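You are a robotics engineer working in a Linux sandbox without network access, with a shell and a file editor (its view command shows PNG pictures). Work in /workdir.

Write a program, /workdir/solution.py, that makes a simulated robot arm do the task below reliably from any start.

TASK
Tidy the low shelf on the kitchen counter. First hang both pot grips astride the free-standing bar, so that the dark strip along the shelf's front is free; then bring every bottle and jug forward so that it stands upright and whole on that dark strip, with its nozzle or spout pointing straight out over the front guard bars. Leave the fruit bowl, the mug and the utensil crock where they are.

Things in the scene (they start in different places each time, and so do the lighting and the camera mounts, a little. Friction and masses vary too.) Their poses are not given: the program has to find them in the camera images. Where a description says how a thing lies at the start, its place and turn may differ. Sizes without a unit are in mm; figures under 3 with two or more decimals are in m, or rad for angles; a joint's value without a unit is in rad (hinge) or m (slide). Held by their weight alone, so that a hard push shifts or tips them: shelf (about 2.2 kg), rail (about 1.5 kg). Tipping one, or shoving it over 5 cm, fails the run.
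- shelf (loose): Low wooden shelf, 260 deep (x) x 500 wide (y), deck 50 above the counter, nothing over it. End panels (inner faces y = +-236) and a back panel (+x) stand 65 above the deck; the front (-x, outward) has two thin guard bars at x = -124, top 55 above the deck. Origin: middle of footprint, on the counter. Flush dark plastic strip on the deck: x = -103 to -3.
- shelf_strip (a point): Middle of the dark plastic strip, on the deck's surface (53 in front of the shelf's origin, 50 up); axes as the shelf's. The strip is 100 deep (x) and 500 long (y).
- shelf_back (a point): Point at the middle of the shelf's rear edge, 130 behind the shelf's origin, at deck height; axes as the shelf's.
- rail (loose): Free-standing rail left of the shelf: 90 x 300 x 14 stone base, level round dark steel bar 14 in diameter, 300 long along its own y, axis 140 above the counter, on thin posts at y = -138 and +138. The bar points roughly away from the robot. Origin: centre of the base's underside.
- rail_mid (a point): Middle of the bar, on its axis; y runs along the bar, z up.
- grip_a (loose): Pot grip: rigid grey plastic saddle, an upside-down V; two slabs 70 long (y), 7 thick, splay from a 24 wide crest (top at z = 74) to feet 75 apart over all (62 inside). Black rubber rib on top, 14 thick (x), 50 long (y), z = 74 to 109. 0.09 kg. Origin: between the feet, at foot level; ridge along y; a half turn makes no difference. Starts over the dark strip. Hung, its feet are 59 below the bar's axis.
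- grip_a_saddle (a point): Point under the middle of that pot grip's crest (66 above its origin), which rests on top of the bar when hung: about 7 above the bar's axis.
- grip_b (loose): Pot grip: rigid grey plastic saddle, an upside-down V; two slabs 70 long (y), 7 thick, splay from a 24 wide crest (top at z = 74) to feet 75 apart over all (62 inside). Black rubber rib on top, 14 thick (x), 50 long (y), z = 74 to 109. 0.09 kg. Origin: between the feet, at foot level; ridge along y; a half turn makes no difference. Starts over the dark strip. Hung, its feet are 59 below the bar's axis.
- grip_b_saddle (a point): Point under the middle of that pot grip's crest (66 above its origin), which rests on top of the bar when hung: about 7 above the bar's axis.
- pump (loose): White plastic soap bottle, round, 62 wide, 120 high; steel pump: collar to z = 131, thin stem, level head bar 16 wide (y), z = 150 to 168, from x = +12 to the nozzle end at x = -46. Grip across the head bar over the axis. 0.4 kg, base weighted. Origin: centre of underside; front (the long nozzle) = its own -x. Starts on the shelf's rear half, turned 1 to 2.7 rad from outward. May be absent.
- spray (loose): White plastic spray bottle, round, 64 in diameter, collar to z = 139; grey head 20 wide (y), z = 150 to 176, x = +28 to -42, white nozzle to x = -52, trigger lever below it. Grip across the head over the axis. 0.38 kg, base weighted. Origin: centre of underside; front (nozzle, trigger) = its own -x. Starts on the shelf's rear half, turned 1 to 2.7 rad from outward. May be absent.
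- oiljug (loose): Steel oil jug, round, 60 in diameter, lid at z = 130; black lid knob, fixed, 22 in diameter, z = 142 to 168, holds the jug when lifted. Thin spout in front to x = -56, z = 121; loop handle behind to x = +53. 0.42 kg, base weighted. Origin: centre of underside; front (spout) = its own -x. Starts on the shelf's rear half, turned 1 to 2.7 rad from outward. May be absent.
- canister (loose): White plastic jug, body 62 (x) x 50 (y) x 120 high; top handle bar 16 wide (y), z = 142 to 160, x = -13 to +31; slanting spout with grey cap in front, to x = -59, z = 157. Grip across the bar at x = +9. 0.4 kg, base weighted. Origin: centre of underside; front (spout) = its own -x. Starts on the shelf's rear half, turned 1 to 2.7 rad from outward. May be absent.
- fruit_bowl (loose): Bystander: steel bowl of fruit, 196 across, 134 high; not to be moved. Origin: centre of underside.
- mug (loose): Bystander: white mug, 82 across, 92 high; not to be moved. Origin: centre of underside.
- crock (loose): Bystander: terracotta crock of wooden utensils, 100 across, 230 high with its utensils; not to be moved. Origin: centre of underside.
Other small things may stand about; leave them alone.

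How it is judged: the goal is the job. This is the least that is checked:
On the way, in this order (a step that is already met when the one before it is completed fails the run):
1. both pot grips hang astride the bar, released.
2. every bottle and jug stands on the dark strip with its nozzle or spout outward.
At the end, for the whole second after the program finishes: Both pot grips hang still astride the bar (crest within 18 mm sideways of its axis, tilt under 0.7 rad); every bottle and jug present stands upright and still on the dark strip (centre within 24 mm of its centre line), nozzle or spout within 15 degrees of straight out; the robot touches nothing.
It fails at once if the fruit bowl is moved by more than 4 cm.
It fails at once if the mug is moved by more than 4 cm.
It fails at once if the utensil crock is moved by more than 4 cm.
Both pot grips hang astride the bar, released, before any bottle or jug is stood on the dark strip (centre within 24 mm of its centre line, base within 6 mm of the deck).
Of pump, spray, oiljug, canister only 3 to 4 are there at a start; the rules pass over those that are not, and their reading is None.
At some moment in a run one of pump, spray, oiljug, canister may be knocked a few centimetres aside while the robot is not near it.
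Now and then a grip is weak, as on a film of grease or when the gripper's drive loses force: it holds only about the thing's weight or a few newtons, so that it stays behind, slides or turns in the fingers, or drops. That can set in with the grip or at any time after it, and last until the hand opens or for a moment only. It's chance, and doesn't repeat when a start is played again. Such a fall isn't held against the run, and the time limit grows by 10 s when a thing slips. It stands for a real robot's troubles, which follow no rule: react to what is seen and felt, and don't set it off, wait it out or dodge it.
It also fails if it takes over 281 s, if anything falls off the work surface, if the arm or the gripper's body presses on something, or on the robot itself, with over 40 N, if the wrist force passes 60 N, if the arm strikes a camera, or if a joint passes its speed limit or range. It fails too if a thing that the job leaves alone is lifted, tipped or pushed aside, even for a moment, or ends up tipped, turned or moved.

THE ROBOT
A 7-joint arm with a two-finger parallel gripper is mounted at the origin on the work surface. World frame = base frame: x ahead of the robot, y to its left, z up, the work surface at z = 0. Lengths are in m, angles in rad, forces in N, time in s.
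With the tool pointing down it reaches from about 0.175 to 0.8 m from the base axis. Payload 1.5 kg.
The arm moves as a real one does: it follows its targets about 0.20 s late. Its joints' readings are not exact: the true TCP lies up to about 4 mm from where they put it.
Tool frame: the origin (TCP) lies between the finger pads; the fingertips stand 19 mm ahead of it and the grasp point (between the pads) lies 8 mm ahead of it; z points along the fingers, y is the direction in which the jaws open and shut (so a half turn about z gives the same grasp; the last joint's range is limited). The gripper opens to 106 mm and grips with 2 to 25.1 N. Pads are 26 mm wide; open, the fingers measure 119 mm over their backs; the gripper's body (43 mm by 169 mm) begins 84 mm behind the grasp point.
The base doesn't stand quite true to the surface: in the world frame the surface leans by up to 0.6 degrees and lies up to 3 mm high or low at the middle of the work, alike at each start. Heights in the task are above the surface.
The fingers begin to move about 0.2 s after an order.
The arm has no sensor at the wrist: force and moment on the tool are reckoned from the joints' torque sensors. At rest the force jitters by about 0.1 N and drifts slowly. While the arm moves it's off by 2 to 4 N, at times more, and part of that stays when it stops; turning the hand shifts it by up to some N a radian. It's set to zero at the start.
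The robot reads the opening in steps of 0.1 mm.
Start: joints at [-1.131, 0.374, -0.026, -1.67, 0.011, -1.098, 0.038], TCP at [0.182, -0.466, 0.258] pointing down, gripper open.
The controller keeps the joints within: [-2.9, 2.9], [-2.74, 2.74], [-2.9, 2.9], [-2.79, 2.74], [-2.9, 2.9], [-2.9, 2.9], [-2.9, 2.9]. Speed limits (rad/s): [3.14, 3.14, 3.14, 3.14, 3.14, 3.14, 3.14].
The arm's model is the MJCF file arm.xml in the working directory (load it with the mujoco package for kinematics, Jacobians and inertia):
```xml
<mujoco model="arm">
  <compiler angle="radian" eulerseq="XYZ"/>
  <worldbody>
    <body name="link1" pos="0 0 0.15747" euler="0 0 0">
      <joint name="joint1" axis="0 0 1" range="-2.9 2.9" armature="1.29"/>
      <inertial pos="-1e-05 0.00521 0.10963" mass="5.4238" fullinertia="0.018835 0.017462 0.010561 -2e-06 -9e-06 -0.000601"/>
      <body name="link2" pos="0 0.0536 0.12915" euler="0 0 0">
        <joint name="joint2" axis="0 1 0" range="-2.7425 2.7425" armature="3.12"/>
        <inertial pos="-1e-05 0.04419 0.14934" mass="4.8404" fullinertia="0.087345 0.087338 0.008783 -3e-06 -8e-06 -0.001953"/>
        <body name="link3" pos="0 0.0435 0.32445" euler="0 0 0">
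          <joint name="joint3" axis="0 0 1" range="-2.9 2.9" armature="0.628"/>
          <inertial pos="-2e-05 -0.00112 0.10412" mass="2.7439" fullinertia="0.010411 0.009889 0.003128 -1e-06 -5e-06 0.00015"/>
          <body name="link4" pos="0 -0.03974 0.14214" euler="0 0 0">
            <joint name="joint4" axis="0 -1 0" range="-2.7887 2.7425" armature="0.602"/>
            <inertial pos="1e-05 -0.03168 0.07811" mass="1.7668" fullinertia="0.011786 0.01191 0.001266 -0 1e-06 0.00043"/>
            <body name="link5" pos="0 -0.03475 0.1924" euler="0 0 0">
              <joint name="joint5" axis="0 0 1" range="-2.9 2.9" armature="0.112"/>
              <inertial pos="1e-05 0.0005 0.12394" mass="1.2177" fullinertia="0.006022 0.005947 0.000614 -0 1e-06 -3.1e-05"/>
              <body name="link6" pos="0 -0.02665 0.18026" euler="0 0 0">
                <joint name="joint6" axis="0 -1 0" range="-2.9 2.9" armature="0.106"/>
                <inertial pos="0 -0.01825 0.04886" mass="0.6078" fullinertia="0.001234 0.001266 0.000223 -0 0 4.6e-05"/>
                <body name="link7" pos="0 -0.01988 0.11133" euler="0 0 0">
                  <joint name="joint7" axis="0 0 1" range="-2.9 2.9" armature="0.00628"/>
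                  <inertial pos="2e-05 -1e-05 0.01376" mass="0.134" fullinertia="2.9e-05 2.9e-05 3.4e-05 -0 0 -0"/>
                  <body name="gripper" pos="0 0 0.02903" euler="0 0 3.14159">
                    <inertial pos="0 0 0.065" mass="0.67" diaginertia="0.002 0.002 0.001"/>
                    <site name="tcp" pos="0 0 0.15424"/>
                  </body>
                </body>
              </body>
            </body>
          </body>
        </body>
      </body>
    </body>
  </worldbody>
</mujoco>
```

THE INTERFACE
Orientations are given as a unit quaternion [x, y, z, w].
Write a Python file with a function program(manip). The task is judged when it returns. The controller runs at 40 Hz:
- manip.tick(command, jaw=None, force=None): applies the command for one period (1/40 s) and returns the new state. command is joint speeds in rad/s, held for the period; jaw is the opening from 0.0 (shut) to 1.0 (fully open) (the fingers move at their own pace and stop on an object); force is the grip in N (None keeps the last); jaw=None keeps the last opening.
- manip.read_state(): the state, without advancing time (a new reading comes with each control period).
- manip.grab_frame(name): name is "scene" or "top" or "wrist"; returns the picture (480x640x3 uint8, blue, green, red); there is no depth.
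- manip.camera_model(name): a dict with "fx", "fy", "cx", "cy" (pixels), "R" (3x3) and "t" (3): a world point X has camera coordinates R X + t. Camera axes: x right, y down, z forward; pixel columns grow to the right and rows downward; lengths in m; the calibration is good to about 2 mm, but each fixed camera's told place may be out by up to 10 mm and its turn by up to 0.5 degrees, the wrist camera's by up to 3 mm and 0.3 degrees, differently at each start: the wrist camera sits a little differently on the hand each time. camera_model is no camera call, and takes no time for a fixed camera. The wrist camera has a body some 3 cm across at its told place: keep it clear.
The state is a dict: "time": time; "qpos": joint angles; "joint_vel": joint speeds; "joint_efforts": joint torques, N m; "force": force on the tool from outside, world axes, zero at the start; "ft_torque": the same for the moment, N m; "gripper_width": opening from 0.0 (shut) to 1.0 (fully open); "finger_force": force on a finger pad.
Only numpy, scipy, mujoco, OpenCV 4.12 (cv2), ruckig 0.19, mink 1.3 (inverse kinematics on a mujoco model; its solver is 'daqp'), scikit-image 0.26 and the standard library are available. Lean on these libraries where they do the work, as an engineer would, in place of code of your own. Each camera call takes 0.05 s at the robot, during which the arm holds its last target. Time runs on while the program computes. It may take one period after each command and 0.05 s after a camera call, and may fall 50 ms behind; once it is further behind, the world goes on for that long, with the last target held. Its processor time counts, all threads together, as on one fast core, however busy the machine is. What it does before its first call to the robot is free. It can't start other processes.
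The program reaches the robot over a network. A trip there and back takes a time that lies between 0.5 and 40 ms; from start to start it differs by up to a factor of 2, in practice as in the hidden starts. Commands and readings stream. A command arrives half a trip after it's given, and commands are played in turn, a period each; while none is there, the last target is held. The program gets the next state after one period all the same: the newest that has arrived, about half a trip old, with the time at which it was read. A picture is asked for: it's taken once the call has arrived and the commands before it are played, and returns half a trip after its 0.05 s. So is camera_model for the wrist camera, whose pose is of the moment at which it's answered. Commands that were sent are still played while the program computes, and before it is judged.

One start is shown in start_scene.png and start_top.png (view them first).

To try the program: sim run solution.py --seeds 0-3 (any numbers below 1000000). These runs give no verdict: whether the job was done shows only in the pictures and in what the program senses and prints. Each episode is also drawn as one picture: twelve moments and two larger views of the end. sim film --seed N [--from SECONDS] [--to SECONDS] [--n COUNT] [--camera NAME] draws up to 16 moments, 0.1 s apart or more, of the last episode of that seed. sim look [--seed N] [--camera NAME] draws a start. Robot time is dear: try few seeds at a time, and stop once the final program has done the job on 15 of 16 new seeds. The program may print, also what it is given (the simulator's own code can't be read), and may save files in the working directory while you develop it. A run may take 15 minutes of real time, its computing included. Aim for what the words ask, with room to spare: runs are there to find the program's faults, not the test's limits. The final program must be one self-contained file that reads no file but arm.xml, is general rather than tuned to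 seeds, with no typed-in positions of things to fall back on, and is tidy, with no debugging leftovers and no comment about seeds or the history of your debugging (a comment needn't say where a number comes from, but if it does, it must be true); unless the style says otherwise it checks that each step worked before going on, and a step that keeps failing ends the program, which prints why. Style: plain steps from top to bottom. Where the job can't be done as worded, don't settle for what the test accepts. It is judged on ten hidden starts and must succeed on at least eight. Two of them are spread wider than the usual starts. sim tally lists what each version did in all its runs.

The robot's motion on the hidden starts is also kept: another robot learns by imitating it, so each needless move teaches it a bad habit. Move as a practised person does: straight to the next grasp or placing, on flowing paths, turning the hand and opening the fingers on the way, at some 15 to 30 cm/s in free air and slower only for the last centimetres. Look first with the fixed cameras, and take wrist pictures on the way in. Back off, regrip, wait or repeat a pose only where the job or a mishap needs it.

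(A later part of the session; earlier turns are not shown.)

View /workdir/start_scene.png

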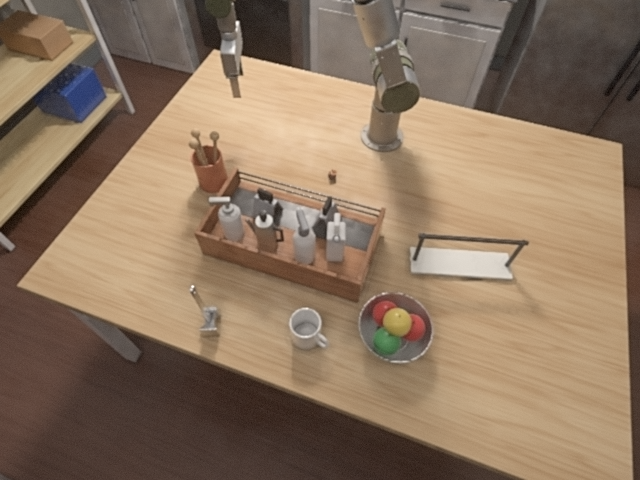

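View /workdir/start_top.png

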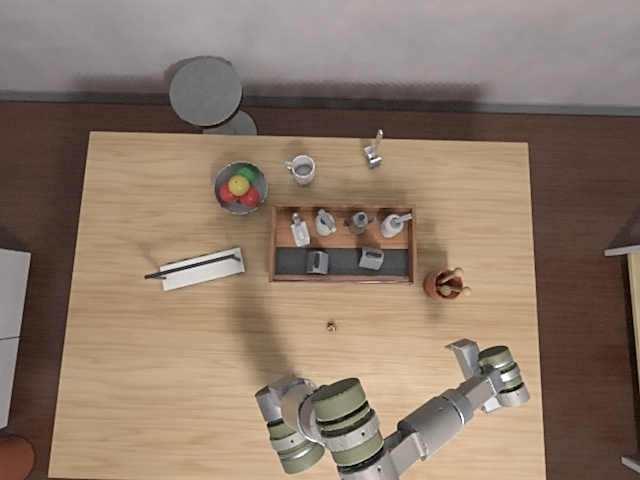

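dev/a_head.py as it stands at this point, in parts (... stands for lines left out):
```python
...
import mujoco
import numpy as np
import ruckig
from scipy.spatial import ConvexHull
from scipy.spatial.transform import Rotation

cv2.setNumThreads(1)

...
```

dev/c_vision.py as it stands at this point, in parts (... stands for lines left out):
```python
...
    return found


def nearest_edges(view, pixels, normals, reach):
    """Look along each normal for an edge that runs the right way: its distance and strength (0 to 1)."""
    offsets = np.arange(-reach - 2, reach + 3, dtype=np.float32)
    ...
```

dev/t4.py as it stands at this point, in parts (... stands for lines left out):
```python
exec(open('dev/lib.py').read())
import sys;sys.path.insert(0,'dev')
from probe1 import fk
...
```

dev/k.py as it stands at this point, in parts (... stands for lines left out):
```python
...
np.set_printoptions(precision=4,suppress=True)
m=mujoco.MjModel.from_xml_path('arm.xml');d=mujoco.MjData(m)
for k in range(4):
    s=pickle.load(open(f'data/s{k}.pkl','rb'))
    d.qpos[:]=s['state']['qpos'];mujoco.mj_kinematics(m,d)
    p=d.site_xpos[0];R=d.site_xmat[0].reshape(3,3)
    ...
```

```bash
cd /workdir; python - <<'E'
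s=open('dev/b_shapes.py').read()
s=s.replace('''        self.centre = np.vstack(self.corners).mean(0)
''','''        self.all_corners = np.vstack(self.corners)
        self.centre = (self.all_corners.min(0) + self.all_corners.max(0)) / 2
        outermost_first = self.edges[np.argsort(-norm(self.edges[:, :2], axis=1)), :3]
        self.probes = outermost_first[np.unique(outermost_first // 0.02, axis=0, return_index=True)[1]]

    def distance(self, points):
        """How far at least each point is from the shape; negative inside it."""
        heights = self.planes[:, :3] @ points.T.astype(np.float32) + self.planes[:, 3:]
        return np.maximum.reduceat(heights, self.first_plane).min(0)
''')
s=s.replace('''# Boxes with rounded''','''def finger(side):
    """One finger of the open hand, in the tool frame."""
    blade = np.r_[box(12.7, (side * 55.3, side * 58.5), [18.3]), box(12, (side * 55.3, side * 63.5), [-76])]
    return [(box(12, (side * 53, side * 55.4), (-33, 17.8)), GREY), (blade, ANY)]


FINGERS = Shape(finger(1) + finger(-1), spacing=0.002)
# Boxes with rounded''')
open('dev/b_shapes.py','w').write(s)
s=open('dev/a_head.py').read()
s=s.replace("from scipy.spatial import ConvexHull\nfrom scipy.spatial.transform import Rotation\n","from scipy.optimize import isotonic_regression\nfrom scipy.spatial import ConvexHull\n")
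open('dev/a_head.py','w').write(s)
s=open('dev/c_vision.py').read()
s=s.replace('''def nearest_edges(''','''def best_pose(views, shape, poses, reach, step, others=()):
    """The best of these poses, shifted by up to `reach`."""
    shifts = grid(reach, reach, step)
    return peaks(search(views, shape, poses, shifts, step, others), poses, shifts, 1, 0)[0]


def nearest_edges(''')
open('dev/c_vision.py','w').write(s)
E
cat > dev/d_arm.py <<'E'
# ---------------------------------------------------------------- the arm

PERIOD = 1 / 40
FULL_OPENING = 0.106
GRIP_FORCE = 25.0
FAST, STEADY, SLOW = 0.27, 0.2, 0.035
PICTURE_AGE = 0.058  # how much older a picture is than the state that follows it
LEVERS = np.array([1, 1, 1, 0.15, 0.25, 0.3])  # path length for a unit of each coordinate of a stance
DOWNWARD = np.diag([1.0, -1, -1, 1])


def last_joint(position, yaw):
    """Roughly the last joint's angle for a hand that points down, with the elbow straight up."""
    return np.arctan2(position[1], position[0]) - yaw + 0.04


def stance(position, yaw, pitch=0.0):
    """Six coordinates: the TCP, the hand's yaw, its pitch about the jaw axis, and the elbow's swing.

    The elbow swings out only to relieve the last joint near the end of its range.
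    """
    angle = last_joint(position, yaw)
    return np.r_[position, yaw, pitch, -np.sign(angle) * np.clip(2.5 * (abs(angle) - 2.72), 0, 0.6)]


def hand_pose(at):
    return pose(*at[:4]) @ turn([0, at[4], 0]) @ DOWNWARD


def at_height(at, z):
    return np.r_[at[:2], z, at[3:]]


def ease(s, start=0.0, end=1.0):
    u = np.clip((s - start) / (end - start), 0, 1)
    return u * u * (3 - 2 * u)


def curve(start, vias, end, radii, turning=(0.0, 1.0)):
    """Stances along a path whose corners, at the via points, are rounded.

    The hand turns during the given share of the way.
    """
    corners = np.array([start[:3], *vias, end[:3]])
    u = np.linspace(0, 1, 24)[:, None]
    points = [corners[:1]]
    for i, radius in enumerate(radii, 1):
        arms = [(corners[j] - corners[i], 1.0 if j in (0, len(vias) + 1) else 0.5) for j in (i - 1, i + 1)]
        back, on = (leg * min(most, radius / (norm(leg) + 1e-9)) for leg, most in arms)
        points.append(corners[i] + back * (1 - u) ** 2 + on * u ** 2)
    points = np.vstack(points + [corners[-1:]])
    along = np.r_[0, np.cumsum(norm(np.diff(points, axis=0), axis=1) + 1e-9)]
    s = np.linspace(0, 1, 241)
    places = np.stack([np.interp(s * along[-1], along, column) for column in points.T], 1)
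    return np.c_[places, start[3:] + np.outer(ease(s, *turning), end[3:] - start[3:])]


class Arm:
    """Plays strokes. One may begin before the last has ended: they add up, so the motion flows."""

    def __init__(self, manip):
        model = mujoco.MjModel.from_xml_path("arm.xml")
        self.target, self.reading = mink.Configuration(model), mink.Configuration(model)
        self.hand_task = mink.FrameTask("tcp", "site", position_cost=1.0, orientation_cost=0.3)
        self.elbow_task = mink.PostureTask(model, cost=[0, 0, 0.01, 0, 0, 0, 0])
        model.jnt_range[:] *= 0.985
        self.limits = [mink.ConfigurationLimit(model),
                       mink.VelocityLimit(model, {f"joint{i}": 2.7 for i in range(1, 8)})]
        self.manip = manip
        self.state = manip.read_state()
        self.target.update(np.array(self.state["qpos"]))
        hand = self.hand()
        self.now = stance(hand[:3, 3], yaw_of(hand @ DOWNWARD))
        self.steps = np.zeros((0, 6))
        self.opening = FULL_OPENING

    @property
    def goal(self):
        return self.now + self.steps.sum(0)

    @property
    def width(self):
        return self.state["gripper_width"] * FULL_OPENING

    def hand(self, joints=None):
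        self.reading.update(np.array(self.state["qpos"] if joints is None else joints))
        return self.reading.get_transform_frame_to_world("tcp", "site").as_matrix()

    def tick(self):
        self.now, self.steps = self.now + self.steps[:1].sum(0), self.steps[1:]
        self.hand_task.set_target(mink.SE3.from_matrix(hand_pose(self.now)))
        self.elbow_task.set_target(np.full(7, self.now[5]))
        speeds = mink.solve_ik(self.target, [self.hand_task, self.elbow_task], PERIOD, "daqp",
                               damping=1e-6, limits=self.limits)
        self.target.integrate_inplace(speeds, PERIOD)
        self.state = self.manip.tick(speeds, self.opening / FULL_OPENING, GRIP_FORCE)

    def follow(self, path, speed):
        """Add a stroke along these stances, the first of which is the present goal."""
        along = np.r_[0, np.cumsum(norm(np.diff(path, axis=0) * LEVERS, axis=1) + 1e-9)]
        wish, timing = ruckig.InputParameter(1), ruckig.Trajectory(1)
        wish.current_position, wish.target_position = [0.0], [along[-1]]
        wish.max_velocity, wish.max_acceleration, wish.max_jerk = [speed], [0.7], [6.0]
        ruckig.Ruckig(1).calculate(wish, timing)
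        done = [timing.at_time(t)[0][0] for t in np.arange(0, timing.duration + PERIOD, PERIOD)]
        stroke = np.diff([np.interp(done, along, column) for column in np.transpose(path)]).T
        short, self.steps = sorted((self.steps, stroke), key=len)
        self.steps[:len(short)] += short

    def go(self, goal, speed):
        self.follow([self.goal, goal], speed)

    def run(self, left=0.0, trouble=lambda: False):
        """Play the strokes until `left` seconds of them remain; on trouble, halt and return False."""
        while len(self.steps) * PERIOD > left:
            self.tick()
            if trouble():
                self.steps = self.steps[:0]
                return False
        return True

    def arrive(self, limit=7.0):
        """Finish a descent; if it meets more than `limit` newtons, stay there and return False."""
        free = self.state["force"][2]
        self.steps = np.r_[self.steps, np.zeros((8, 6))]
        if self.run(trouble=lambda: self.state["force"][2] - free > limit):
            return True
        self.now[2] = self.hand()[2, 3]
        return False

    def set_jaws(self, opening):
        self.opening = opening
        self.jaws_ordered = self.state["time"]
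        self.tick()

    def await_jaws(self):
        """Wait until the fingers have reached their opening or have stopped on something."""
        widths = []
        while self.state["time"] < self.jaws_ordered + 2.5 or not widths:
            self.tick()
            widths.append(self.width)
            begun = self.state["time"] > self.jaws_ordered + 0.4
            stopped = begun and len(widths) > 2 and np.ptp(widths[-3:]) < 0.00025
            if stopped or abs(self.width - self.opening) < 0.003:
                return


class Cameras:
    """Takes views, with the robot's own body masked."""

    def __init__(self, manip, arm):
        self.manip, self.arm = manip, arm
        self.models = {name: manip.camera_model(name) for name in ("top", "scene", "wrist")}
        self.poses = {name: camera_pose(self.models[name]) for name in ("top", "scene")}
        self.mount = inv(arm.hand(manip.read_state()["qpos"])) @ camera_pose(self.models["wrist"])

    def calibrate_mount(self):
        """Correct the wrist camera's place by where it sees the open fingers."""
        views = [View(self.manip.grab_frame("wrist"), self.models["wrist"], self.mount)]
        seen = best_pose(views, FINGERS, [pose(z=z) for z in (-0.002, 0, 0.002)], 0.005, 0.0008)
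        seen, match = fit(views, FINGERS, seen, [0.002, 0.002, 0.002, 0, 0, 0.002], reaches=(4, 3, 2))
        if match > 0.25:
            self.mount = inv(seen) @ self.mount

    def wrist(self):
        before = self.manip.read_state()
        image = self.manip.grab_frame("wrist")
        after = self.arm.state = self.manip.read_state()
        share = min(1.2, PICTURE_AGE / max(after["time"] - before["time"], PERIOD))
        hand = self.arm.hand(share * np.array(before["qpos"]) + (1 - share) * np.array(after["qpos"]))
        view = View(image, self.models["wrist"], hand @ self.mount)
        view.hand = hand
        for side in (1, -1):
            across = side * (self.arm.width / 2 + np.array([-0.001, 0.008]))
            view.mask(apply(hand, box(0.014, across, (-0.09, 0.02))))
        return view

    def fixed(self, frames=1):
        views = []
        for name, camera in self.poses.items():
            image = np.mean([self.manip.grab_frame(name) for _ in range(frames)], 0, np.float32)
            view = View(image, self.models[name], camera)
            hand = self.arm.hand(self.manip.read_state()["qpos"])
            view.mask(apply(hand, box(0.014, self.arm.width / 2 + 0.008, (-0.08, 0.0))))
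            view.mask(apply(hand, box(0.025, 0.088, (-0.16, -0.074))))
            view.mask(apply(hand, box((0, 0.1), 0.045, (-0.17, -0.12))))
            joints = self.arm.reading.data.xpos
            for a, b in zip(joints[:-1], joints[1:]):
                view.mask(np.r_[a + box(0.045, 0.045, 0.045), b + box(0.045, 0.045, 0.045)])
            views.append(view)
        return views


E
cat > dev/e_world.py <<'E'
# ---------------------------------------------------------------- what is where

DECK, STRIP, BAR_HEIGHT, HANG_DEPTH = 0.05, -0.053, 0.14, 0.059
STANDING = [0.01, 0.01, 0.002, 0.003, 0.003, 0.3]  # how far the pose of a standing thing may be out
LOOSE = [0.01, 0.01, 0.01, 0.1, 0.1, 0.3]
SEEN = 0.3  # the share of its edges that must match for a thing to count as seen
# For each kind: the TCP in the thing's frame, the hand's yaw in that frame, and the width gripped.
HOLDS = {
    "pot grip": ((0, 0, 0.108), np.pi / 2, 0.014),
    "pump": ((0, 0, 0.163), 0.0, 0.016),
    "spray": ((0, 0, 0.167), 0.0, 0.020),
    "oiljug": ((0, 0, 0.159), 0.0, 0.022),
    "canister": ((0.009, 0, 0.154), 0.0, 0.016),
}


class Thing:
    def __init__(self, name, shape, T):
        self.name, self.shape, self.pose = name, shape, T
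        self.hold, self.hand_yaw, self.width = HOLDS.get(name, (None, None, None))
        self.tries = 0


class World:
    def __init__(self, shelf, rail, grips, bottles):
        self.shelf, self.rail, self.grips, self.bottles = shelf, rail, grips, bottles
        self.things = [shelf, rail, *grips, *bottles]
        self.anchored = False

    def on_shelf(self, thing):
        return inv(self.shelf.pose) @ thing.pose

    def around(self, thing, within=0.2):
        """The shelf and whatever else is near the thing, as (shape, pose)."""
        return [(other.shape, other.pose) for other in self.things if other is not thing
                and (other is self.shelf or norm(other.pose[:2, 3] - thing.pose[:2, 3]) < within)]

    def is_hung(self, grip):
        x, y, z = apply(inv(self.rail.pose) @ grip.pose, [0, 0, HANG_DEPTH])
        return abs(x) < 0.014 and abs(y) < 0.14 and abs(z - BAR_HEIGHT) < 0.015 and tilt_of(grip.pose) < 0.5

    def is_placed(self, bottle):
        T = self.on_shelf(bottle)
        return abs(T[0, 3] - STRIP) < 0.015 and abs(yaw_of(T)) < 0.16 and tilt_of(T) < 0.1


def find_shelf(cameras, views):
    """Find the shelf in each fixed view, and correct the two cameras so that they agree on it."""
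    poses, shifts = turned(pose(0.5), np.arange(-0.6, 0.61, 0.06)), grid(0.25, 0.4, 0.014)
    rough = peaks(search(views[:1], SHELF, poses, shifts, 0.014), poses, shifts, 1, 0)[0]
    found = []
    for view in views:
        poses, shifts = turned(rough, np.arange(-0.06, 0.061, 0.015)), grid(0.045, 0.045, 0.004)
        guesses = peaks(search([view], SHELF, poses, shifts, 0.004), poses, shifts, 3, 0.008)
        T, match = max((fit([view], SHELF, guess, [0.02, 0.02, 0.008, 0.008, 0.008, 0.05], reaches=(3, 3, 2, 2, 2))
                        for guess in guesses), key=lambda result: result[1])
        if match < SEEN:
            raise Failure("the shelf is not to be seen")
        found.append(T)
    shelf = pose(*np.mean(found, 0)[:2, 3], 0, yaw_of(np.mean(found, 0)))
    for name, view, T in zip(cameras.poses, views, found):
        cameras.poses[name] = view.camera = shelf @ inv(T) @ view.camera
    return Thing("shelf", SHELF, shelf)


def find_rail(views, shelf):
    poses = turned(shelf.pose @ pose(-0.1, 0.55), circle(24, np.pi))
    shifts = grid(0.35, 0.3, 0.018, yaw_of(shelf.pose))
    rough = peaks(search(views, RAIL, poses, shifts, 0.018), poses, shifts, 1, 0)[0]
    T = best_pose(views, RAIL, turned(rough, np.arange(-0.12, 0.121, 0.03)), 0.028, 0.004)
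    T, match = fit(views, RAIL, T, [0.02, 0.02, 0.003, 0, 0, 0.1], reaches=(3, 2, 2))
    if match < SEEN:
        raise Failure("the rail is not to be seen")
    points_away = T[:2, 1] @ T[:2, 3] > 0
    return Thing("rail", RAIL, T if points_away else T @ pose(yaw=np.pi))


def find_turn(views, shape, T, others, freedom=STANDING):
    """Try a roughly placed thing at every turn; returns its pose and the share of edges that match."""
    angles = circle(24)
    poses, shifts = turned(T, angles), grid(0.009, 0.009, 0.003)
    table = search(views, shape, poses, shifts, 0.003)
    scores, results = table.max(1), []
    for _ in range(3):
        i = scores.argmax()
        results.append(fit(views, shape, pose(*shifts[table[i].argmax()]) @ poses[i], freedom, others, (5, 3, 2, 2)))
        scores[abs(wrap(angles - angles[i])) < 0.6] = -np.inf
    return max(results, key=lambda result: result[1])


def candidates(views, shelf, name, shape, count):
    """The likeliest places on the deck for one kind of thing, as (thing, score)."""
    poses, shifts = turned(shelf.pose @ pose(z=DECK), circle(10)), grid(0.1, 0.21, 0.006, yaw_of(shelf.pose))
    others, found = [(SHELF, shelf.pose)], []
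    for rough in peaks(search(views, shape, poses, shifts, 0.006), poses, shifts, count, 0.055):
        T, match = find_turn(views, shape, rough, others)
        agreement = search(views, shape, [T], np.zeros((1, 3)), 0.003, others).item() / len(views)
        found.append((Thing(name, shape, T), match + agreement))
    return found


def survey(cameras):
    """Find everything with the fixed cameras."""
    views = cameras.fixed(frames=2)
    shelf = find_shelf(cameras, views)
    rail = find_rail(views, shelf)
    grips = [grip for grip, _ in candidates(views, shelf, "pot grip", POT_GRIP, 2)]

    def worth(choice):
        there = [thing for thing, _ in choice if thing]
        apart = all(norm(a.pose[:2, 3] - b.pose[:2, 3]) > 0.045 for a, b in itertools.combinations(there + grips, 2))
        return sum(score for _, score in choice) if apart and len(there) >= 3 else 0.0

    absent = (None, 0.68)
    choice = max(itertools.product(*[candidates(views, shelf, name, shape, 2) + [absent]
                                     for name, shape in BOTTLES.items()]), key=worth)
    if not worth(choice):
        raise Failure("fewer than three bottles and jugs are to be seen")
    return World(shelf, rail, grips, [thing for thing, _ in choice if thing])


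def relocate(world, thing, views, reach=0.07):
    """Look for a standing thing around its last known place, and follow it if it has moved."""
    shifts, others = grid(reach, reach, 0.004), world.around(thing)
    for shape, T in others:
        if shape not in (SHELF, RAIL):
            taken = norm(thing.pose[:2, 3] + shifts[:, :2] - T[:2, 3], axis=1) < 0.04
            shifts = shifts[~taken | (norm(shifts, axis=1) < 0.007)]
    scores = search(views, thing.shape, [thing.pose], shifts, 0.004)[0]
    if norm(shifts[scores.argmax()]) > 0.007:
        _, match_here = fit(views, thing.shape, thing.pose, STANDING, others)
        T, match = find_turn(views, thing.shape, pose(*shifts[scores.argmax()]) @ thing.pose, others)
        if match > max(SEEN, match_here):
            thing.pose = T


def measure(world, thing, view):
    """Measure a standing thing in a close wrist view; False if it is not there."""
    others = world.around(thing, 0.12)
    reach = 0.012 if world.anchored else 0.024
    T = best_pose([view], thing.shape, turned(thing.pose, [-0.14, 0, 0.14]), reach, 0.003)
    T, match = fit([view], thing.shape, T, STANDING, others, (8, 5, 3, 2))
    if thing.name == "oiljug":  # from afar its spout and its handle look alike
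        flipped = fit([view], thing.shape, T @ pose(yaw=np.pi), STANDING, others, (8, 5, 3, 2))
        T, match = max((T, match), flipped, key=lambda result: result[1])
    if match < SEEN + 0.05:
        rough = best_pose([view], thing.shape, turned(thing.pose, circle(12)), 0.07, 0.005)
        T, match = max((T, match), find_turn([view], thing.shape, rough, others), key=lambda result: result[1])
    if match >= SEEN:
        thing.pose = T
    return match >= SEEN


def anchor(world, cameras, view, measured):
    """Measure the shelf in a wrist view. The first time, move all that the fixed cameras found with it."""
    shelf = world.shelf.pose
    if not world.anchored:
        shifts = grid(0.024, 0.024, 0.003)
        scores = sum(search([view], thing.shape, [thing.pose], shifts, 0.003)
                     for thing in world.things if thing is not measured)
        shelf = pose(*shifts[scores.argmax()]) @ shelf
    freedom = np.array([0.002, 0.002, 0.004, 0.002, 0.002, 0.004]) / (4 if world.anchored else 1)
    shelf, match = fit([view], SHELF, shelf, freedom, world.around(world.shelf, 0.3))
    if match < SEEN:
        return
    if not world.anchored:
        correction = shelf @ inv(world.shelf.pose)
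        cameras.poses = {name: correction @ T for name, T in cameras.poses.items()}
        for thing in world.things:
            if thing is not measured:
                thing.pose = correction @ thing.pose
    world.shelf.pose, world.anchored = shelf, True


def measure_held(thing, view, in_hand):
    """How the thing sits in the hand now: it may have slid down, swung or turned since the grasp."""
    T, match = fit([view], thing.shape, view.hand @ in_hand, LOOSE, reaches=(8, 5, 3, 2))
    if match < SEEN + 0.05:
        spins = np.arange(-0.9, 0.91, 0.15) if thing.name == "oiljug" else [0.0]
        swings = [0.0] if thing.name == "oiljug" else np.arange(-0.3, 0.31, 0.1)
        poses = [view.hand @ pose(z=slide) @ turn([0, swing, 0]) @ in_hand @ pose(yaw=spin)
                 for slide in np.arange(0, 0.025, 0.006) for swing in swings for spin in spins]
        slipped = fit([view], thing.shape, best_pose([view], thing.shape, poses, 0.008, 0.002), LOOSE)
        T, match = max((T, match), slipped, key=lambda result: result[1])
    return inv(view.hand) @ T if match > SEEN - 0.05 else in_hand


E
cat > dev/f_plan.py <<'E'
# ---------------------------------------------------------------- planning

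TRAVEL = 0.285  # TCP height at which the fingertips clear all that stands about
LIFT = 0.03  # how high above the deck a bottle is carried
CLEARANCE = 0.016
BAR_PLACES = (0.045, -0.055)  # along the bar, the far one first


def crowding(world, thing, in_hand, path):
    """How badly a thing carried along the path crowds the others; zero if it keeps its distance."""
    points = np.array([apply(hand_pose(at) @ in_hand, thing.shape.probes) for at in path[::12]])
    gaps = np.full(points.shape[:2], CLEARANCE)
    for other in world.things:
        if other is not thing:
            local, corners = apply(inv(other.pose), points), other.shape.all_corners
            near = ((local > corners.min(0) - CLEARANCE) & (local < corners.max(0) + CLEARANCE)).all(2)
            if other is world.shelf:
                near &= local[..., 2] > DECK + CLEARANCE
            if near.any():
                gaps[near] = np.minimum(gaps[near], other.shape.distance(local[near]))
    gaps = gaps.min(1)
    wanted = np.minimum(CLEARANCE, gaps[0] - 0.002 + np.linspace(0, CLEARANCE, len(gaps)))
    return np.sum(np.maximum(wanted - gaps, 0) ** 2) / CLEARANCE ** 2


def freest(world, thing, in_hand, paths):
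    """The first of the paths that is free, or else the least crowded one, with its crowding."""
    best = None
    for path in paths:
        cost = crowding(world, thing, in_hand, path)
        if best is None or cost < best[1]:
            best = (path, cost)
        if cost < 0.02:
            break
    return best


def overreach(*stances):
    """How far the last joint is asked beyond its comfortable range."""
    return sum(max(0.0, abs(last_joint(at, at[3])) - 2.7) for at in stances)


def turns_to(thing, yaw):
    """The turns, shortest first, that give the thing this yaw."""
    period = np.pi if thing.shape is POT_GRIP else 2 * np.pi
    short = wrap(yaw - yaw_of(thing.pose), period)
    return [short, short - np.copysign(period, short)]


def grasp_stance(thing, destination, hand_yaw):
    """The grasp that needs the least turning of the hand, from its present yaw to the destination."""
    place, there = apply(thing.pose, thing.hold), apply(destination, thing.hold)
    if thing.name == "oiljug":  # its knob is round
        yaws = hand_yaw + np.arange(-40, 41) * 0.15
    else:
        yaws = yaw_of(thing.pose) + thing.hand_yaw + np.arange(-3, 4) * np.pi

    def effort(option):
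        yaw, angle = option
        return abs(yaw - hand_yaw) + 1.2 * abs(angle) + 25 * overreach([*place, yaw], [*there, yaw + angle])

    return stance(place, min(itertools.product(yaws, turns_to(thing, yaw_of(destination))), key=effort)[0])


def release_stance(in_hand, destination, hand_yaw, period=2 * np.pi):
    """The stance, nearest to this yaw, that brings the held thing to its destination."""
    held = DOWNWARD @ in_hand
    yaw = hand_yaw + wrap(yaw_of(destination) - yaw_of(held) - hand_yaw, period)
    return stance(destination[:3, 3] - apply(pose(yaw=yaw), held[:3, 3]), yaw)


def bar_place(world, grip):
    """Where on the bar to hang this pot grip, in the rail's frame."""
    taken = [(inv(world.rail.pose) @ other.pose)[1, 3] for other in world.grips
             if other is not grip and world.is_hung(other)]
    y = max(BAR_PLACES, key=lambda place: abs(place - taken[0])) if taken else BAR_PLACES[0]
    return pose(0, y, BAR_HEIGHT - HANG_DEPTH)


def path_to_bar(world, grip, start, in_hand):
    """Up out of the shelf and over to the bar, swerving round the bottles or rising over them if need be."""
    destination = world.rail.pose @ bar_place(world, grip)
    ends = [release_stance(in_hand, destination, start[3] + angle, np.pi)
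            for angle in turns_to(grip, yaw_of(destination))]
    end = min(ends, key=overreach)
    end[2] += 0.092
    outward = -world.shelf.pose[:3, 0]

    def paths():
        for rise, swerve, wait in itertools.product((0, 0.08), (0, 0.04, 0.08), (0.15, 0.4)):
            up = np.r_[start[:2], end[2] + rise]
            middle = (up + np.r_[end[:2], up[2]]) / 2 + outward * swerve
            yield curve(start, [up + outward * swerve / 4, middle], end, [0.06, 0.2], (wait, 0.9))

    return freest(world, grip, in_hand, paths())[0]


def strip_place(world, bottle, aside=0.0):
    """Where on the strip to stand this bottle: straight ahead of it, with room left for the others."""
    row = sorted(world.bottles, key=lambda other: world.on_shelf(other)[1, 3])
    gaps = 0.105 * np.arange(len(row))
    weights = [50.0 if other is not bottle and world.is_placed(other) else 1.0 for other in row]
    packed = isotonic_regression([world.on_shelf(other)[1, 3] for other in row] - gaps, weights=weights).x
    y = (np.clip(packed, -0.172, 0.172 - gaps[-1]) + gaps)[row.index(bottle)]
    return world.shelf.pose @ pose(STRIP, np.clip(y + aside, -0.185, 0.185), DECK)


def path_to_strip(world, bottle, start, in_hand, asides=(0, 0.02, -0.02, 0.04, -0.04)):
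    """Up a little and forward to above the strip, turning on the way; returns it with its crowding."""
    outward = -world.shelf.pose[:3, 0]
    up = start[:3] + [0, 0, LIFT]

    def paths():
        for aside in asides:
            destination = pose(z=LIFT) @ strip_place(world, bottle, aside)
            ends = [release_stance(in_hand, destination, start[3] + angle)
                    for angle in turns_to(bottle, yaw_of(destination))]
            ends = [end for end in ends if overreach(end) <= max(0.1, min(map(overreach, ends)))]
            for end, bend, turning in itertools.product(ends, (0, 1), ((0.1, 1), (0.5, 1))):
                ahead = up + outward * (outward @ (end[:3] - up))
                via = ahead if bend else (up + end[:3]) / 2
                yield curve(start, [up, via], end, [0.015, 0.05], turning)

    return freest(world, bottle, in_hand, paths())


def next_bottle(world, hand):
    """The bottle to bring forward next: working in from the nearer end of the row, the first with a free path."""
    waiting = sorted((bottle for bottle in world.bottles if not world.is_placed(bottle)),
                     key=lambda bottle: world.on_shelf(bottle)[1, 3])
    if len(waiting) < 2:
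        return waiting[0] if waiting else None
    if norm(waiting[-1].pose[:2, 3] - hand[:2]) < norm(waiting[0].pose[:2, 3] - hand[:2]):
        waiting.reverse()
    costs = {}
    for bottle in waiting:
        start = grasp_stance(bottle, strip_place(world, bottle), hand[3])
        costs[bottle] = path_to_strip(world, bottle, start, inv(hand_pose(start)) @ bottle.pose, asides=[0])[1]
        if costs[bottle] < 0.3:
            break
    return min(costs, key=costs.get)


E
cat > dev/g_job.py <<'E'
# ---------------------------------------------------------------- the steps

MOST_TRIES = 5
JAW_PLAY = 0.03  # how much wider than the thing the fingers open


def count_try(thing):
    thing.tries += 1
    if thing.tries > MOST_TRIES:
        raise Failure(f"the {thing.name} is still not in its place after {MOST_TRIES} tries")


def fly(arm, end):
    """Start the empty hand up, over everything and down to this stance, turning on the way."""
    start = arm.goal
    distance = norm(end[:2] - start[:2])
    height = max(TRAVEL + min(0.02, 0.05 * distance), end[2])
    rise, fall = abs(height - start[2]), height - end[2]
    length = rise + distance + fall + 1e-6
    clear = np.clip(TRAVEL - 0.025 - start[2], 0, rise)
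    vias = [np.r_[start[:2], height], np.r_[end[:2], height]]
    arm.follow(curve(start, vias, end, [0.05, 0.05], (clear / length, 1 - 0.7 * fall / length)), FAST)


def holds(arm, thing):
    return arm.width > thing.width - 0.005


def pick_up(arm, cameras, world, thing, destination):
    """Fly to the thing, measure it on the way in and order the fingers shut on it; False if that failed."""
    arm.opening = thing.width + JAW_PLAY
    grasp = grasp_stance(thing, destination, arm.goal[3])
    for _ in range(3):
        above = at_height(grasp, TRAVEL - 0.01)
        fly(arm, above)
        arm.run(left=0.15)
        view = cameras.wrist()
        if not measure(world, thing, view):
            return False
        grasp = grasp_stance(thing, destination, above[3])
        if norm(grasp[:2] - above[:2]) < 0.025 and abs(grasp[3] - above[3]) < 0.35:
            break
    arm.follow(curve(arm.goal, [np.r_[grasp[:2], above[2] - 0.015]], at_height(grasp, grasp[2] + 0.008),
                     [0.02], (0, 0.5)), STEADY)
    arm.run(left=0.15)
    arm.go(grasp, SLOW)
    if not arm.arrive(limit=10):
        return False
    arm.set_jaws(0.0)
    anchor(world, cameras, view, thing)
    return True


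def carry(arm, thing, path, speed):
    """Carry the thing nearly to the end of the path; False if the fingers miss it or lose it."""
    arm.await_jaws()
    if abs(arm.width - thing.width) > 0.005:
        return False
    arm.follow(path, speed)
    return arm.run(left=0.2, trouble=lambda: not holds(arm, thing))


def set_down(arm, thing, in_hand, end):
    """Lower the thing to this stance, or until it touches, and order the fingers open."""
    over = np.r_[end[:2], arm.goal[2] - 0.008]
    arm.follow(curve(arm.goal, [over], at_height(end, min(end[2] + 0.008, over[2])), [0.015], (0, 0.6)), STEADY)
    if not arm.run(left=0.1, trouble=lambda: not holds(arm, thing)):
        return False
    arm.go(end, SLOW)
    arm.arrive()
    thing.pose = arm.hand() @ in_hand
    arm.set_jaws(thing.width + JAW_PLAY)
    return True


def find_again(arm, cameras, world, thing):
    """After a mishap: open the hand, draw it up and look where the thing has got to."""
    print(f"The {thing.name} is not where it should be; looking for it.")
    arm.set_jaws(thing.width + JAW_PLAY)
    arm.await_jaws()
    arm.go(at_height(arm.goal, TRAVEL + 0.03), FAST)
    arm.arrive(np.inf)
    views = [cameras.wrist(), *cameras.fixed()]
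    results = []
    for z in (DECK, 0):
        T = pose(*arm.goal[:2], world.shelf.pose[2, 3] + z)
        T = best_pose(views, thing.shape, turned(T, circle(12)), 0.15, 0.006)
        results.append(find_turn(views, thing.shape, T, world.around(thing, 1)))
    T, match = max(results, key=lambda result: result[1])
    if match < SEEN:
        raise Failure(f"the {thing.name} is lost")
    thing.pose = T


def hang(arm, cameras, world, grip):
    """Take a pot grip by its rib and hang it astride the bar; False after a mishap."""
    place = bar_place(world, grip)
    if not pick_up(arm, cameras, world, grip, world.rail.pose @ place):
        return False
    in_hand = inv(hand_pose(arm.goal)) @ grip.pose
    if not carry(arm, grip, path_to_bar(world, grip, arm.goal, in_hand), FAST):
        return False

    view = cameras.wrist()
    in_hand = measure_held(grip, view, in_hand)
    grip.pose = view.hand @ in_hand
    others = world.around(world.rail)
    rail = best_pose([view], RAIL, [world.rail.pose], 0.012, 0.002, others)
    rail, match = fit([view], RAIL, rail, [0.003, 0.003, 0.003, 0.002, 0.002, 0.02], others, (5, 3, 2))
    if match > SEEN:
        world.rail.pose = rail
    end = release_stance(in_hand, pose(z=0.002) @ world.rail.pose @ place, arm.goal[3], np.pi)
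    if not set_down(arm, grip, in_hand, end):
        return False
    return check(arm, cameras, world, grip) and world.is_hung(grip)


def bring_forward(arm, cameras, world, bottle):
    """Take a bottle by its head and stand it on the strip, facing out; False after a mishap."""
    if not pick_up(arm, cameras, world, bottle, strip_place(world, bottle)):
        return False
    in_hand = inv(hand_pose(arm.goal)) @ bottle.pose
    path, _ = path_to_strip(world, bottle, arm.goal, in_hand)
    destination = pose(z=-LIFT) @ hand_pose(path[-1]) @ in_hand
    if not carry(arm, bottle, path, STEADY):
        return False

    in_hand = measure_held(bottle, cameras.wrist(), in_hand)
    if not set_down(arm, bottle, in_hand, release_stance(in_hand, destination, arm.goal[3])):
        return False
    return check(arm, cameras, world, bottle)


def check(arm, cameras, world, released):
    """While the fingers open, see if a bottle has been knocked; then measure the thing just let go."""
    views = cameras.fixed()
    for bottle in world.bottles:
        if bottle is not released:
            relocate(world, bottle, views)
    arm.await_jaws()
    released.pose, match = fit([cameras.wrist()], released.shape, released.pose, LOOSE,
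                               world.around(released, 0.12), (10, 6, 4, 2))
    return match > SEEN - 0.05


def program(manip):
    arm = Arm(manip)
    cameras = Cameras(manip, arm)
    try:
        # 1. Look.
        cameras.calibrate_mount()
        world = survey(cameras)

        # 2. Hang both pot grips on the bar, the nearer one first.
        for grip in sorted(world.grips, key=lambda grip: norm(grip.pose[:2, 3] - arm.goal[:2])):
            while not world.is_hung(grip):
                count_try(grip)
                if not hang(arm, cameras, world, grip):
                    find_again(arm, cameras, world, grip)

        # 3. Bring the bottles and jugs forward.
        while bottle := next_bottle(world, arm.goal):
            count_try(bottle)
            if not bring_forward(arm, cameras, world, bottle):
                find_again(arm, cameras, world, bottle)

            # 4. After the last one, draw the hand clear and make sure that all still stand right.
            if all(map(world.is_placed, world.bottles)):
                arm.go(at_height(arm.goal, TRAVEL + 0.04), FAST)
                arm.arrive(np.inf)
                views = cameras.fixed()
                for placed in world.bottles:
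                    relocate(world, placed, views)
        print("Done: both pot grips hang on the bar, and the bottles and jugs face out on the strip.")
    except Failure as why:
        print(f"Stopped: {why}.")
E
cat > dev/z_dev.py <<'E'


# ======== dev instrumentation
import pickle, os, time, sys
_program=program; REC=dict(views=[],log=[],out=[]); CTX={}
def desc(T): return '[%.1f %.1f %.1f y%.1f t%.1f]'%(*T[:3,3]*1000,np.degrees(yaw_of(T)),np.degrees(tilt_of(T)))
def say(*a):
    s='%.2f '%CTX['m'].read_state()['time']+' '.join(map(str,a));REC['out'].append(s)
_print=print
def print(*a): say('**',*a);_print(*a)
MS=[]
def hook(name,after,cls=None):
    f=getattr(cls,name) if cls else globals()[name]
    def g(*a,**k):
        t=time.process_time();n=len(MS);r=f(*a,**k);after(r,'%dms %s'%((time.process_time()-t)*1000,MS[n:][-6:]),*a);return r
    setattr(cls,name,g) if cls else globals().__setitem__(name,g)
def snap(): return [(t.name,t.pose.copy()) for t in CTX['w'].things] if 'w' in CTX else []
def keep(v,n): REC['views'].append(dict(t=CTX['m'].read_state()['time'],n=n,im=v.image.astype(np.uint8),cam=v.camera,mask=v.masked,hand=getattr(v,'hand',None),things=snap()))
_vi=View.__init__
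def _vinit(s,image,*a): _vi(s,image,*a);s.image=image
View.__init__=_vinit
hook('fit',lambda r,i,*a:MS.append(round(float(r[1]),2)))
hook('wrist',lambda r,i,c:(keep(r,'wrist'),REC.__setitem__('models',c.models)),Cameras)
hook('fixed',lambda r,i,*a:(keep(r[0],'top'),keep(r[1],'scene')),Cameras)
def _s(w,i,*a): CTX['w']=w;say('survey',i[:7],desc(w.shelf.pose),*[t.name+desc(w.on_shelf(t)) for t in w.things[1:]])
hook('survey',_s)
hook('candidates',lambda r,i,v,s,n,*a:say('  cand',n,[round(float(x[1]),2) for x in r]))
_m=measure
def measure(w,t,v):
    b=t.pose;t0=time.process_time();n=len(MS);r=_m(w,t,v);say('measure',t.name,r,desc(inv(b)@t.pose),'%dms'%((time.process_time()-t0)*1000),MS[n:]);return r
_r=relocate
def relocate(w,t,*a):
    b=t.pose;n=len(MS);r=_r(w,t,*a)
    if len(MS)>n: say('  RELOC',t.name,desc(inv(b)@t.pose),MS[n:])
    return r
hook('anchor',lambda r,i,w,*a:say('  anchor',desc(w.shelf.pose),i))
hook('measure_held',lambda r,i,t,v,h:say('  held',desc(inv(h)@r),i))
hook('freest',lambda r,i,w,t,*a:say('  path',t.name,'%.2f'%r[1],i))
hook('carry',lambda r,i,a,*_:say('  carry',r,'w%.1f'%(a.width*1000)))
hook('arrive',lambda r,i,a,*_:r or say('  TOUCH',a.state['force'].round(1)),Arm)
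hook('set_down',lambda r,i,a,t,*_:t.shape is POT_GRIP and say('  rail',desc(CTX['w'].on_shelf(CTX['w'].rail)),MS[-1]))
hook('check',lambda r,i,a,c,w,t:say('  check',r,desc(inv(w.rail.pose)@t.pose if t.shape is POT_GRIP else w.on_shelf(t)),i))
hook('find_again',lambda r,i,a,c,w,t:say('FOUND',desc(w.on_shelf(t)),i))
hook('tick',lambda r,i,a:REC['log'].append((a.now.copy(),a.opening,a.state)),Arm)
#INJECT
def program(manip):
    CTX['m']=manip
    try:_program(manip)
    finally:
        REC['end']=snap();tag='%06x'%int.from_bytes(os.urandom(3),'big')
        pickle.dump(REC,open(f'data/r_{tag}.pkl','wb'));open(f'data/r_{tag}.txt','w').write('\n'.join(REC['out'])+'\n');_print('rec',tag)
E
cat > dev/build.sh <<'E'
cd /workdir; cat dev/[a-g]_*.py > solution.py; cat solution.py dev/z_dev.py > dev/run.py
E
sh dev/build.sh
cat > dev/t6.py <<'E'
exec(open('dev/lib.py').read())
exec(open('solution.py').read())
class M:
    def __init__(s,k): s.d=pickle.load(open(f'data/s{k}.pkl','rb'))
    def read_state(s): return s.d['state']
    def camera_model(s,n): return s.d[n][1]
    def grab_frame(s,n): return s.d[n][0]
_c=candidates
def candidates(*a):
    r=_c(*a);O.append(f'{a[2]} {[round(float(x[1]),2) for x in r]}');return r
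def one(k):
    global O;O=[]
    m=M(k);a=Arm(m);c=Cameras(m,a);t=time.process_time();c.calibrate_mount();w=survey(c);O.append('%.1fs\n   '%(time.process_time()-t))
    im=draw(c.fixed()[0],[(t.shape,t.pose) for t in w.things],3,(apply(w.shelf.pose,[0,0,.08]),640,400))
    h=a.goal
    for g in sorted(w.grips,key=lambda g:g.pose[1,3]):
        d=w.rail.pose@bar_place(w,g);s=grasp_stance(g,d,h[3]);ih=inv(hand_pose(s))@g.pose;t=time.process_time();p=path_to_bar(w,g,s,ih);O.append('grip %.2f %dms'%(crowding(w,g,ih,p),1000*(time.process_time()-t)));g.pose=d;h=p[-1]
    while b:=next_bottle(w,h):
        t=time.process_time();s=grasp_stance(b,strip_place(w,b),h[3]);ih=inv(hand_pose(s))@b.pose;p,cst=path_to_strip(w,b,s,ih);h=p[-1];b.pose=pose(z=-LIFT)@hand_pose(h)@ih
        O.append('| %s %.2f y%.0f q7 %.2f %.2f %dms'%(b.name,cst,w.on_shelf(b)[1,3]*1000,last_joint(s,s[3]),last_joint(h,h[3]),1000*(time.process_time()-t)))
    return im,' '.join(O)
from multiprocessing import Pool
R=Pool(4).map(one,range(12))
for k,r in enumerate(R):print(k,r[1])
sheet('a',[r[0] for r in R],3)
E
python dev/t6.py
```

View /workdir/pics/a.png

```text
0 pot grip [1.05, 0.95] pump [1.5, 1.14] spray [1.37, 1.06] oiljug [1.18, 0.69] canister [1.22, 0.7] 4.2s
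    grip 0.00 3ms grip 0.00 13ms | spray 0.00 y172 q7 1.34 0.23 3ms | pump 0.00 y54 q7 0.66 -0.04 2ms | canister 0.00 y-51 q7 -1.67 -0.27 2ms | oiljug 0.00 y-163 q7 -0.38 1.24 4ms
1 pot grip [1.2, 1.2] pump [1.25, 1.38] spray [1.36, 1.09] oiljug [1.37, 0.59] canister [1.1, 0.79] 3.8s
    grip 0.00 3ms grip 0.00 2ms | oiljug 0.00 y172 q7 1.93 1.49 3ms | spray 0.00 y55 q7 -0.03 -0.04 2ms | pump 0.00 y-50 q7 -0.28 -0.23 2ms | canister 0.00 y-170 q7 0.70 2.72 2ms
2 pot grip [1.14, 1.17] pump [1.38, 1.25] spray [1.37, 1.09] oiljug [1.29, 0.72] canister [1.12, 0.58] 3.9s
    grip 0.00 3ms grip 0.00 3ms | oiljug 0.00 y172 q7 2.06 1.77 4ms | spray 0.00 y59 q7 0.35 0.13 3ms | pump 0.00 y-46 q7 2.24 -0.07 2ms | canister 0.00 y-151 q7 -1.97 -0.26 2ms
3 pot grip [1.16, 1.21] pump [1.48, 1.35] spray [1.42, 1.14] oiljug [1.28, 0.72] canister [0.54, 1.21] 4.1s
    grip 0.00 10ms grip 0.00 3ms | canister 0.00 y156 q7 -0.03 0.24 2ms | spray 0.00 y50 q7 0.31 0.03 3ms | oiljug 0.00 y-55 q7 -0.13 -0.79 4ms | pump 0.00 y-171 q7 -2.23 -0.38 2ms
4 pot grip [0.98, 0.94] pump [1.37, 0.97] spray [1.1, 1.05] oiljug [1.25, 0.58] canister [0.66, 0.59] 3.4s
    grip 0.00 4ms grip 0.00 5ms | pump 0.00 y172 q7 0.04 -2.95 2ms | oiljug 0.00 y61 q7 -2.57 -0.54 2ms | spray 0.00 y-59 q7 1.81 -0.28 2ms
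5 pot grip [1.21, 1.17] pump [1.34, 1.16] spray [1.32, 1.08] oiljug [1.22, 0.76] canister [0.54, 0.69] 3.7s
    grip 0.00 11ms grip 0.00 2ms | pump 0.00 y57 q7 -0.11 -0.43 2ms | oiljug 0.00 y-50 q7 -0.49 1.71 3ms | spray 0.00 y-162 q7 0.18 -0.77 2ms
6 pot grip [1.09, 0.86] pump [1.29, 0.66] spray [0.93, 0.61] oiljug [1.25, 0.47] canister [1.02, 0.51] 3.8s
    grip 0.00 3ms grip 0.00 3ms | oiljug 0.00 y142 q7 0.20 2.68 3ms | pump 0.00 y22 q7 -1.51 -0.02 2ms | canister 0.00 y-136 q7 0.06 -0.34 2ms
7 pot grip [1.24, 0.95] pump [1.47, 1.36] spray [1.52, 1.17] oiljug [0.71, 0.6] canister [1.16, 0.83] 3.9s
    grip 0.00 3ms grip 0.00 2ms | canister 0.00 y169 q7 0.42 0.01 2ms | spray 0.00 y-61 q7 0.48 2.68 2ms | pump 0.00 y-172 q7 0.54 2.50 2ms
8 pot grip [1.26, 1.02] pump [1.41, 1.04] spray [1.12, 0.98] oiljug [1.35, 0.63] canister [1.2, 0.61] 3.6s
    grip 0.00 3ms grip 0.00 3ms | pump 0.00 y171 q7 -2.02 0.07 2ms | canister 0.00 y66 q7 2.86 -0.13 2ms | oiljug 0.00 y-67 q7 0.12 -2.62 3ms | spray 0.00 y-172 q7 -1.63 2.61 2ms
9 pot grip [1.06, 0.9] pump [1.36, 1.14] spray [1.36, 0.89] oiljug [1.15, 0.67] canister [1.31, 0.74] 3.5s
    grip 0.00 6ms grip 0.00 1ms | pump 0.00 y172 q7 -0.88 0.15 1ms | canister 0.00 y62 q7 0.51 -0.10 1ms | spray 0.00 y-53 q7 0.73 -0.34 1ms | oiljug 0.00 y-167 q7 -0.44 1.75 2ms
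10 pot grip [1.09, 0.97] pump [1.41, 1.08] spray [1.01, 1.15] oiljug [1.35, 0.48] canister [1.06, 0.61] 3.3s
    grip 0.00 3ms grip 0.00 3ms | canister 0.00 y170 q7 0.21 -2.99 2ms | spray 0.00 y62 q7 -2.11 -0.05 2ms | pump 0.00 y-44 q7 -1.03 -0.25 2ms | oiljug 0.00 y-166 q7 -0.37 1.46 3ms
11 pot grip [0.99, 0.88] pump [1.4, 1.14] spray [1.29, 1.18] oiljug [1.17, 0.63] canister [1.28, 0.53] 3.5s
    grip 0.00 5ms grip 0.00 2ms | pump 0.00 y167 q7 -0.01 0.30 2ms | canister 0.00 y42 q7 -0.15 -3.08 1ms | spray 0.00 y-62 q7 -1.32 -0.14 2ms | oiljug 0.00 y-167 q7 -0.25 2.25 2ms
```

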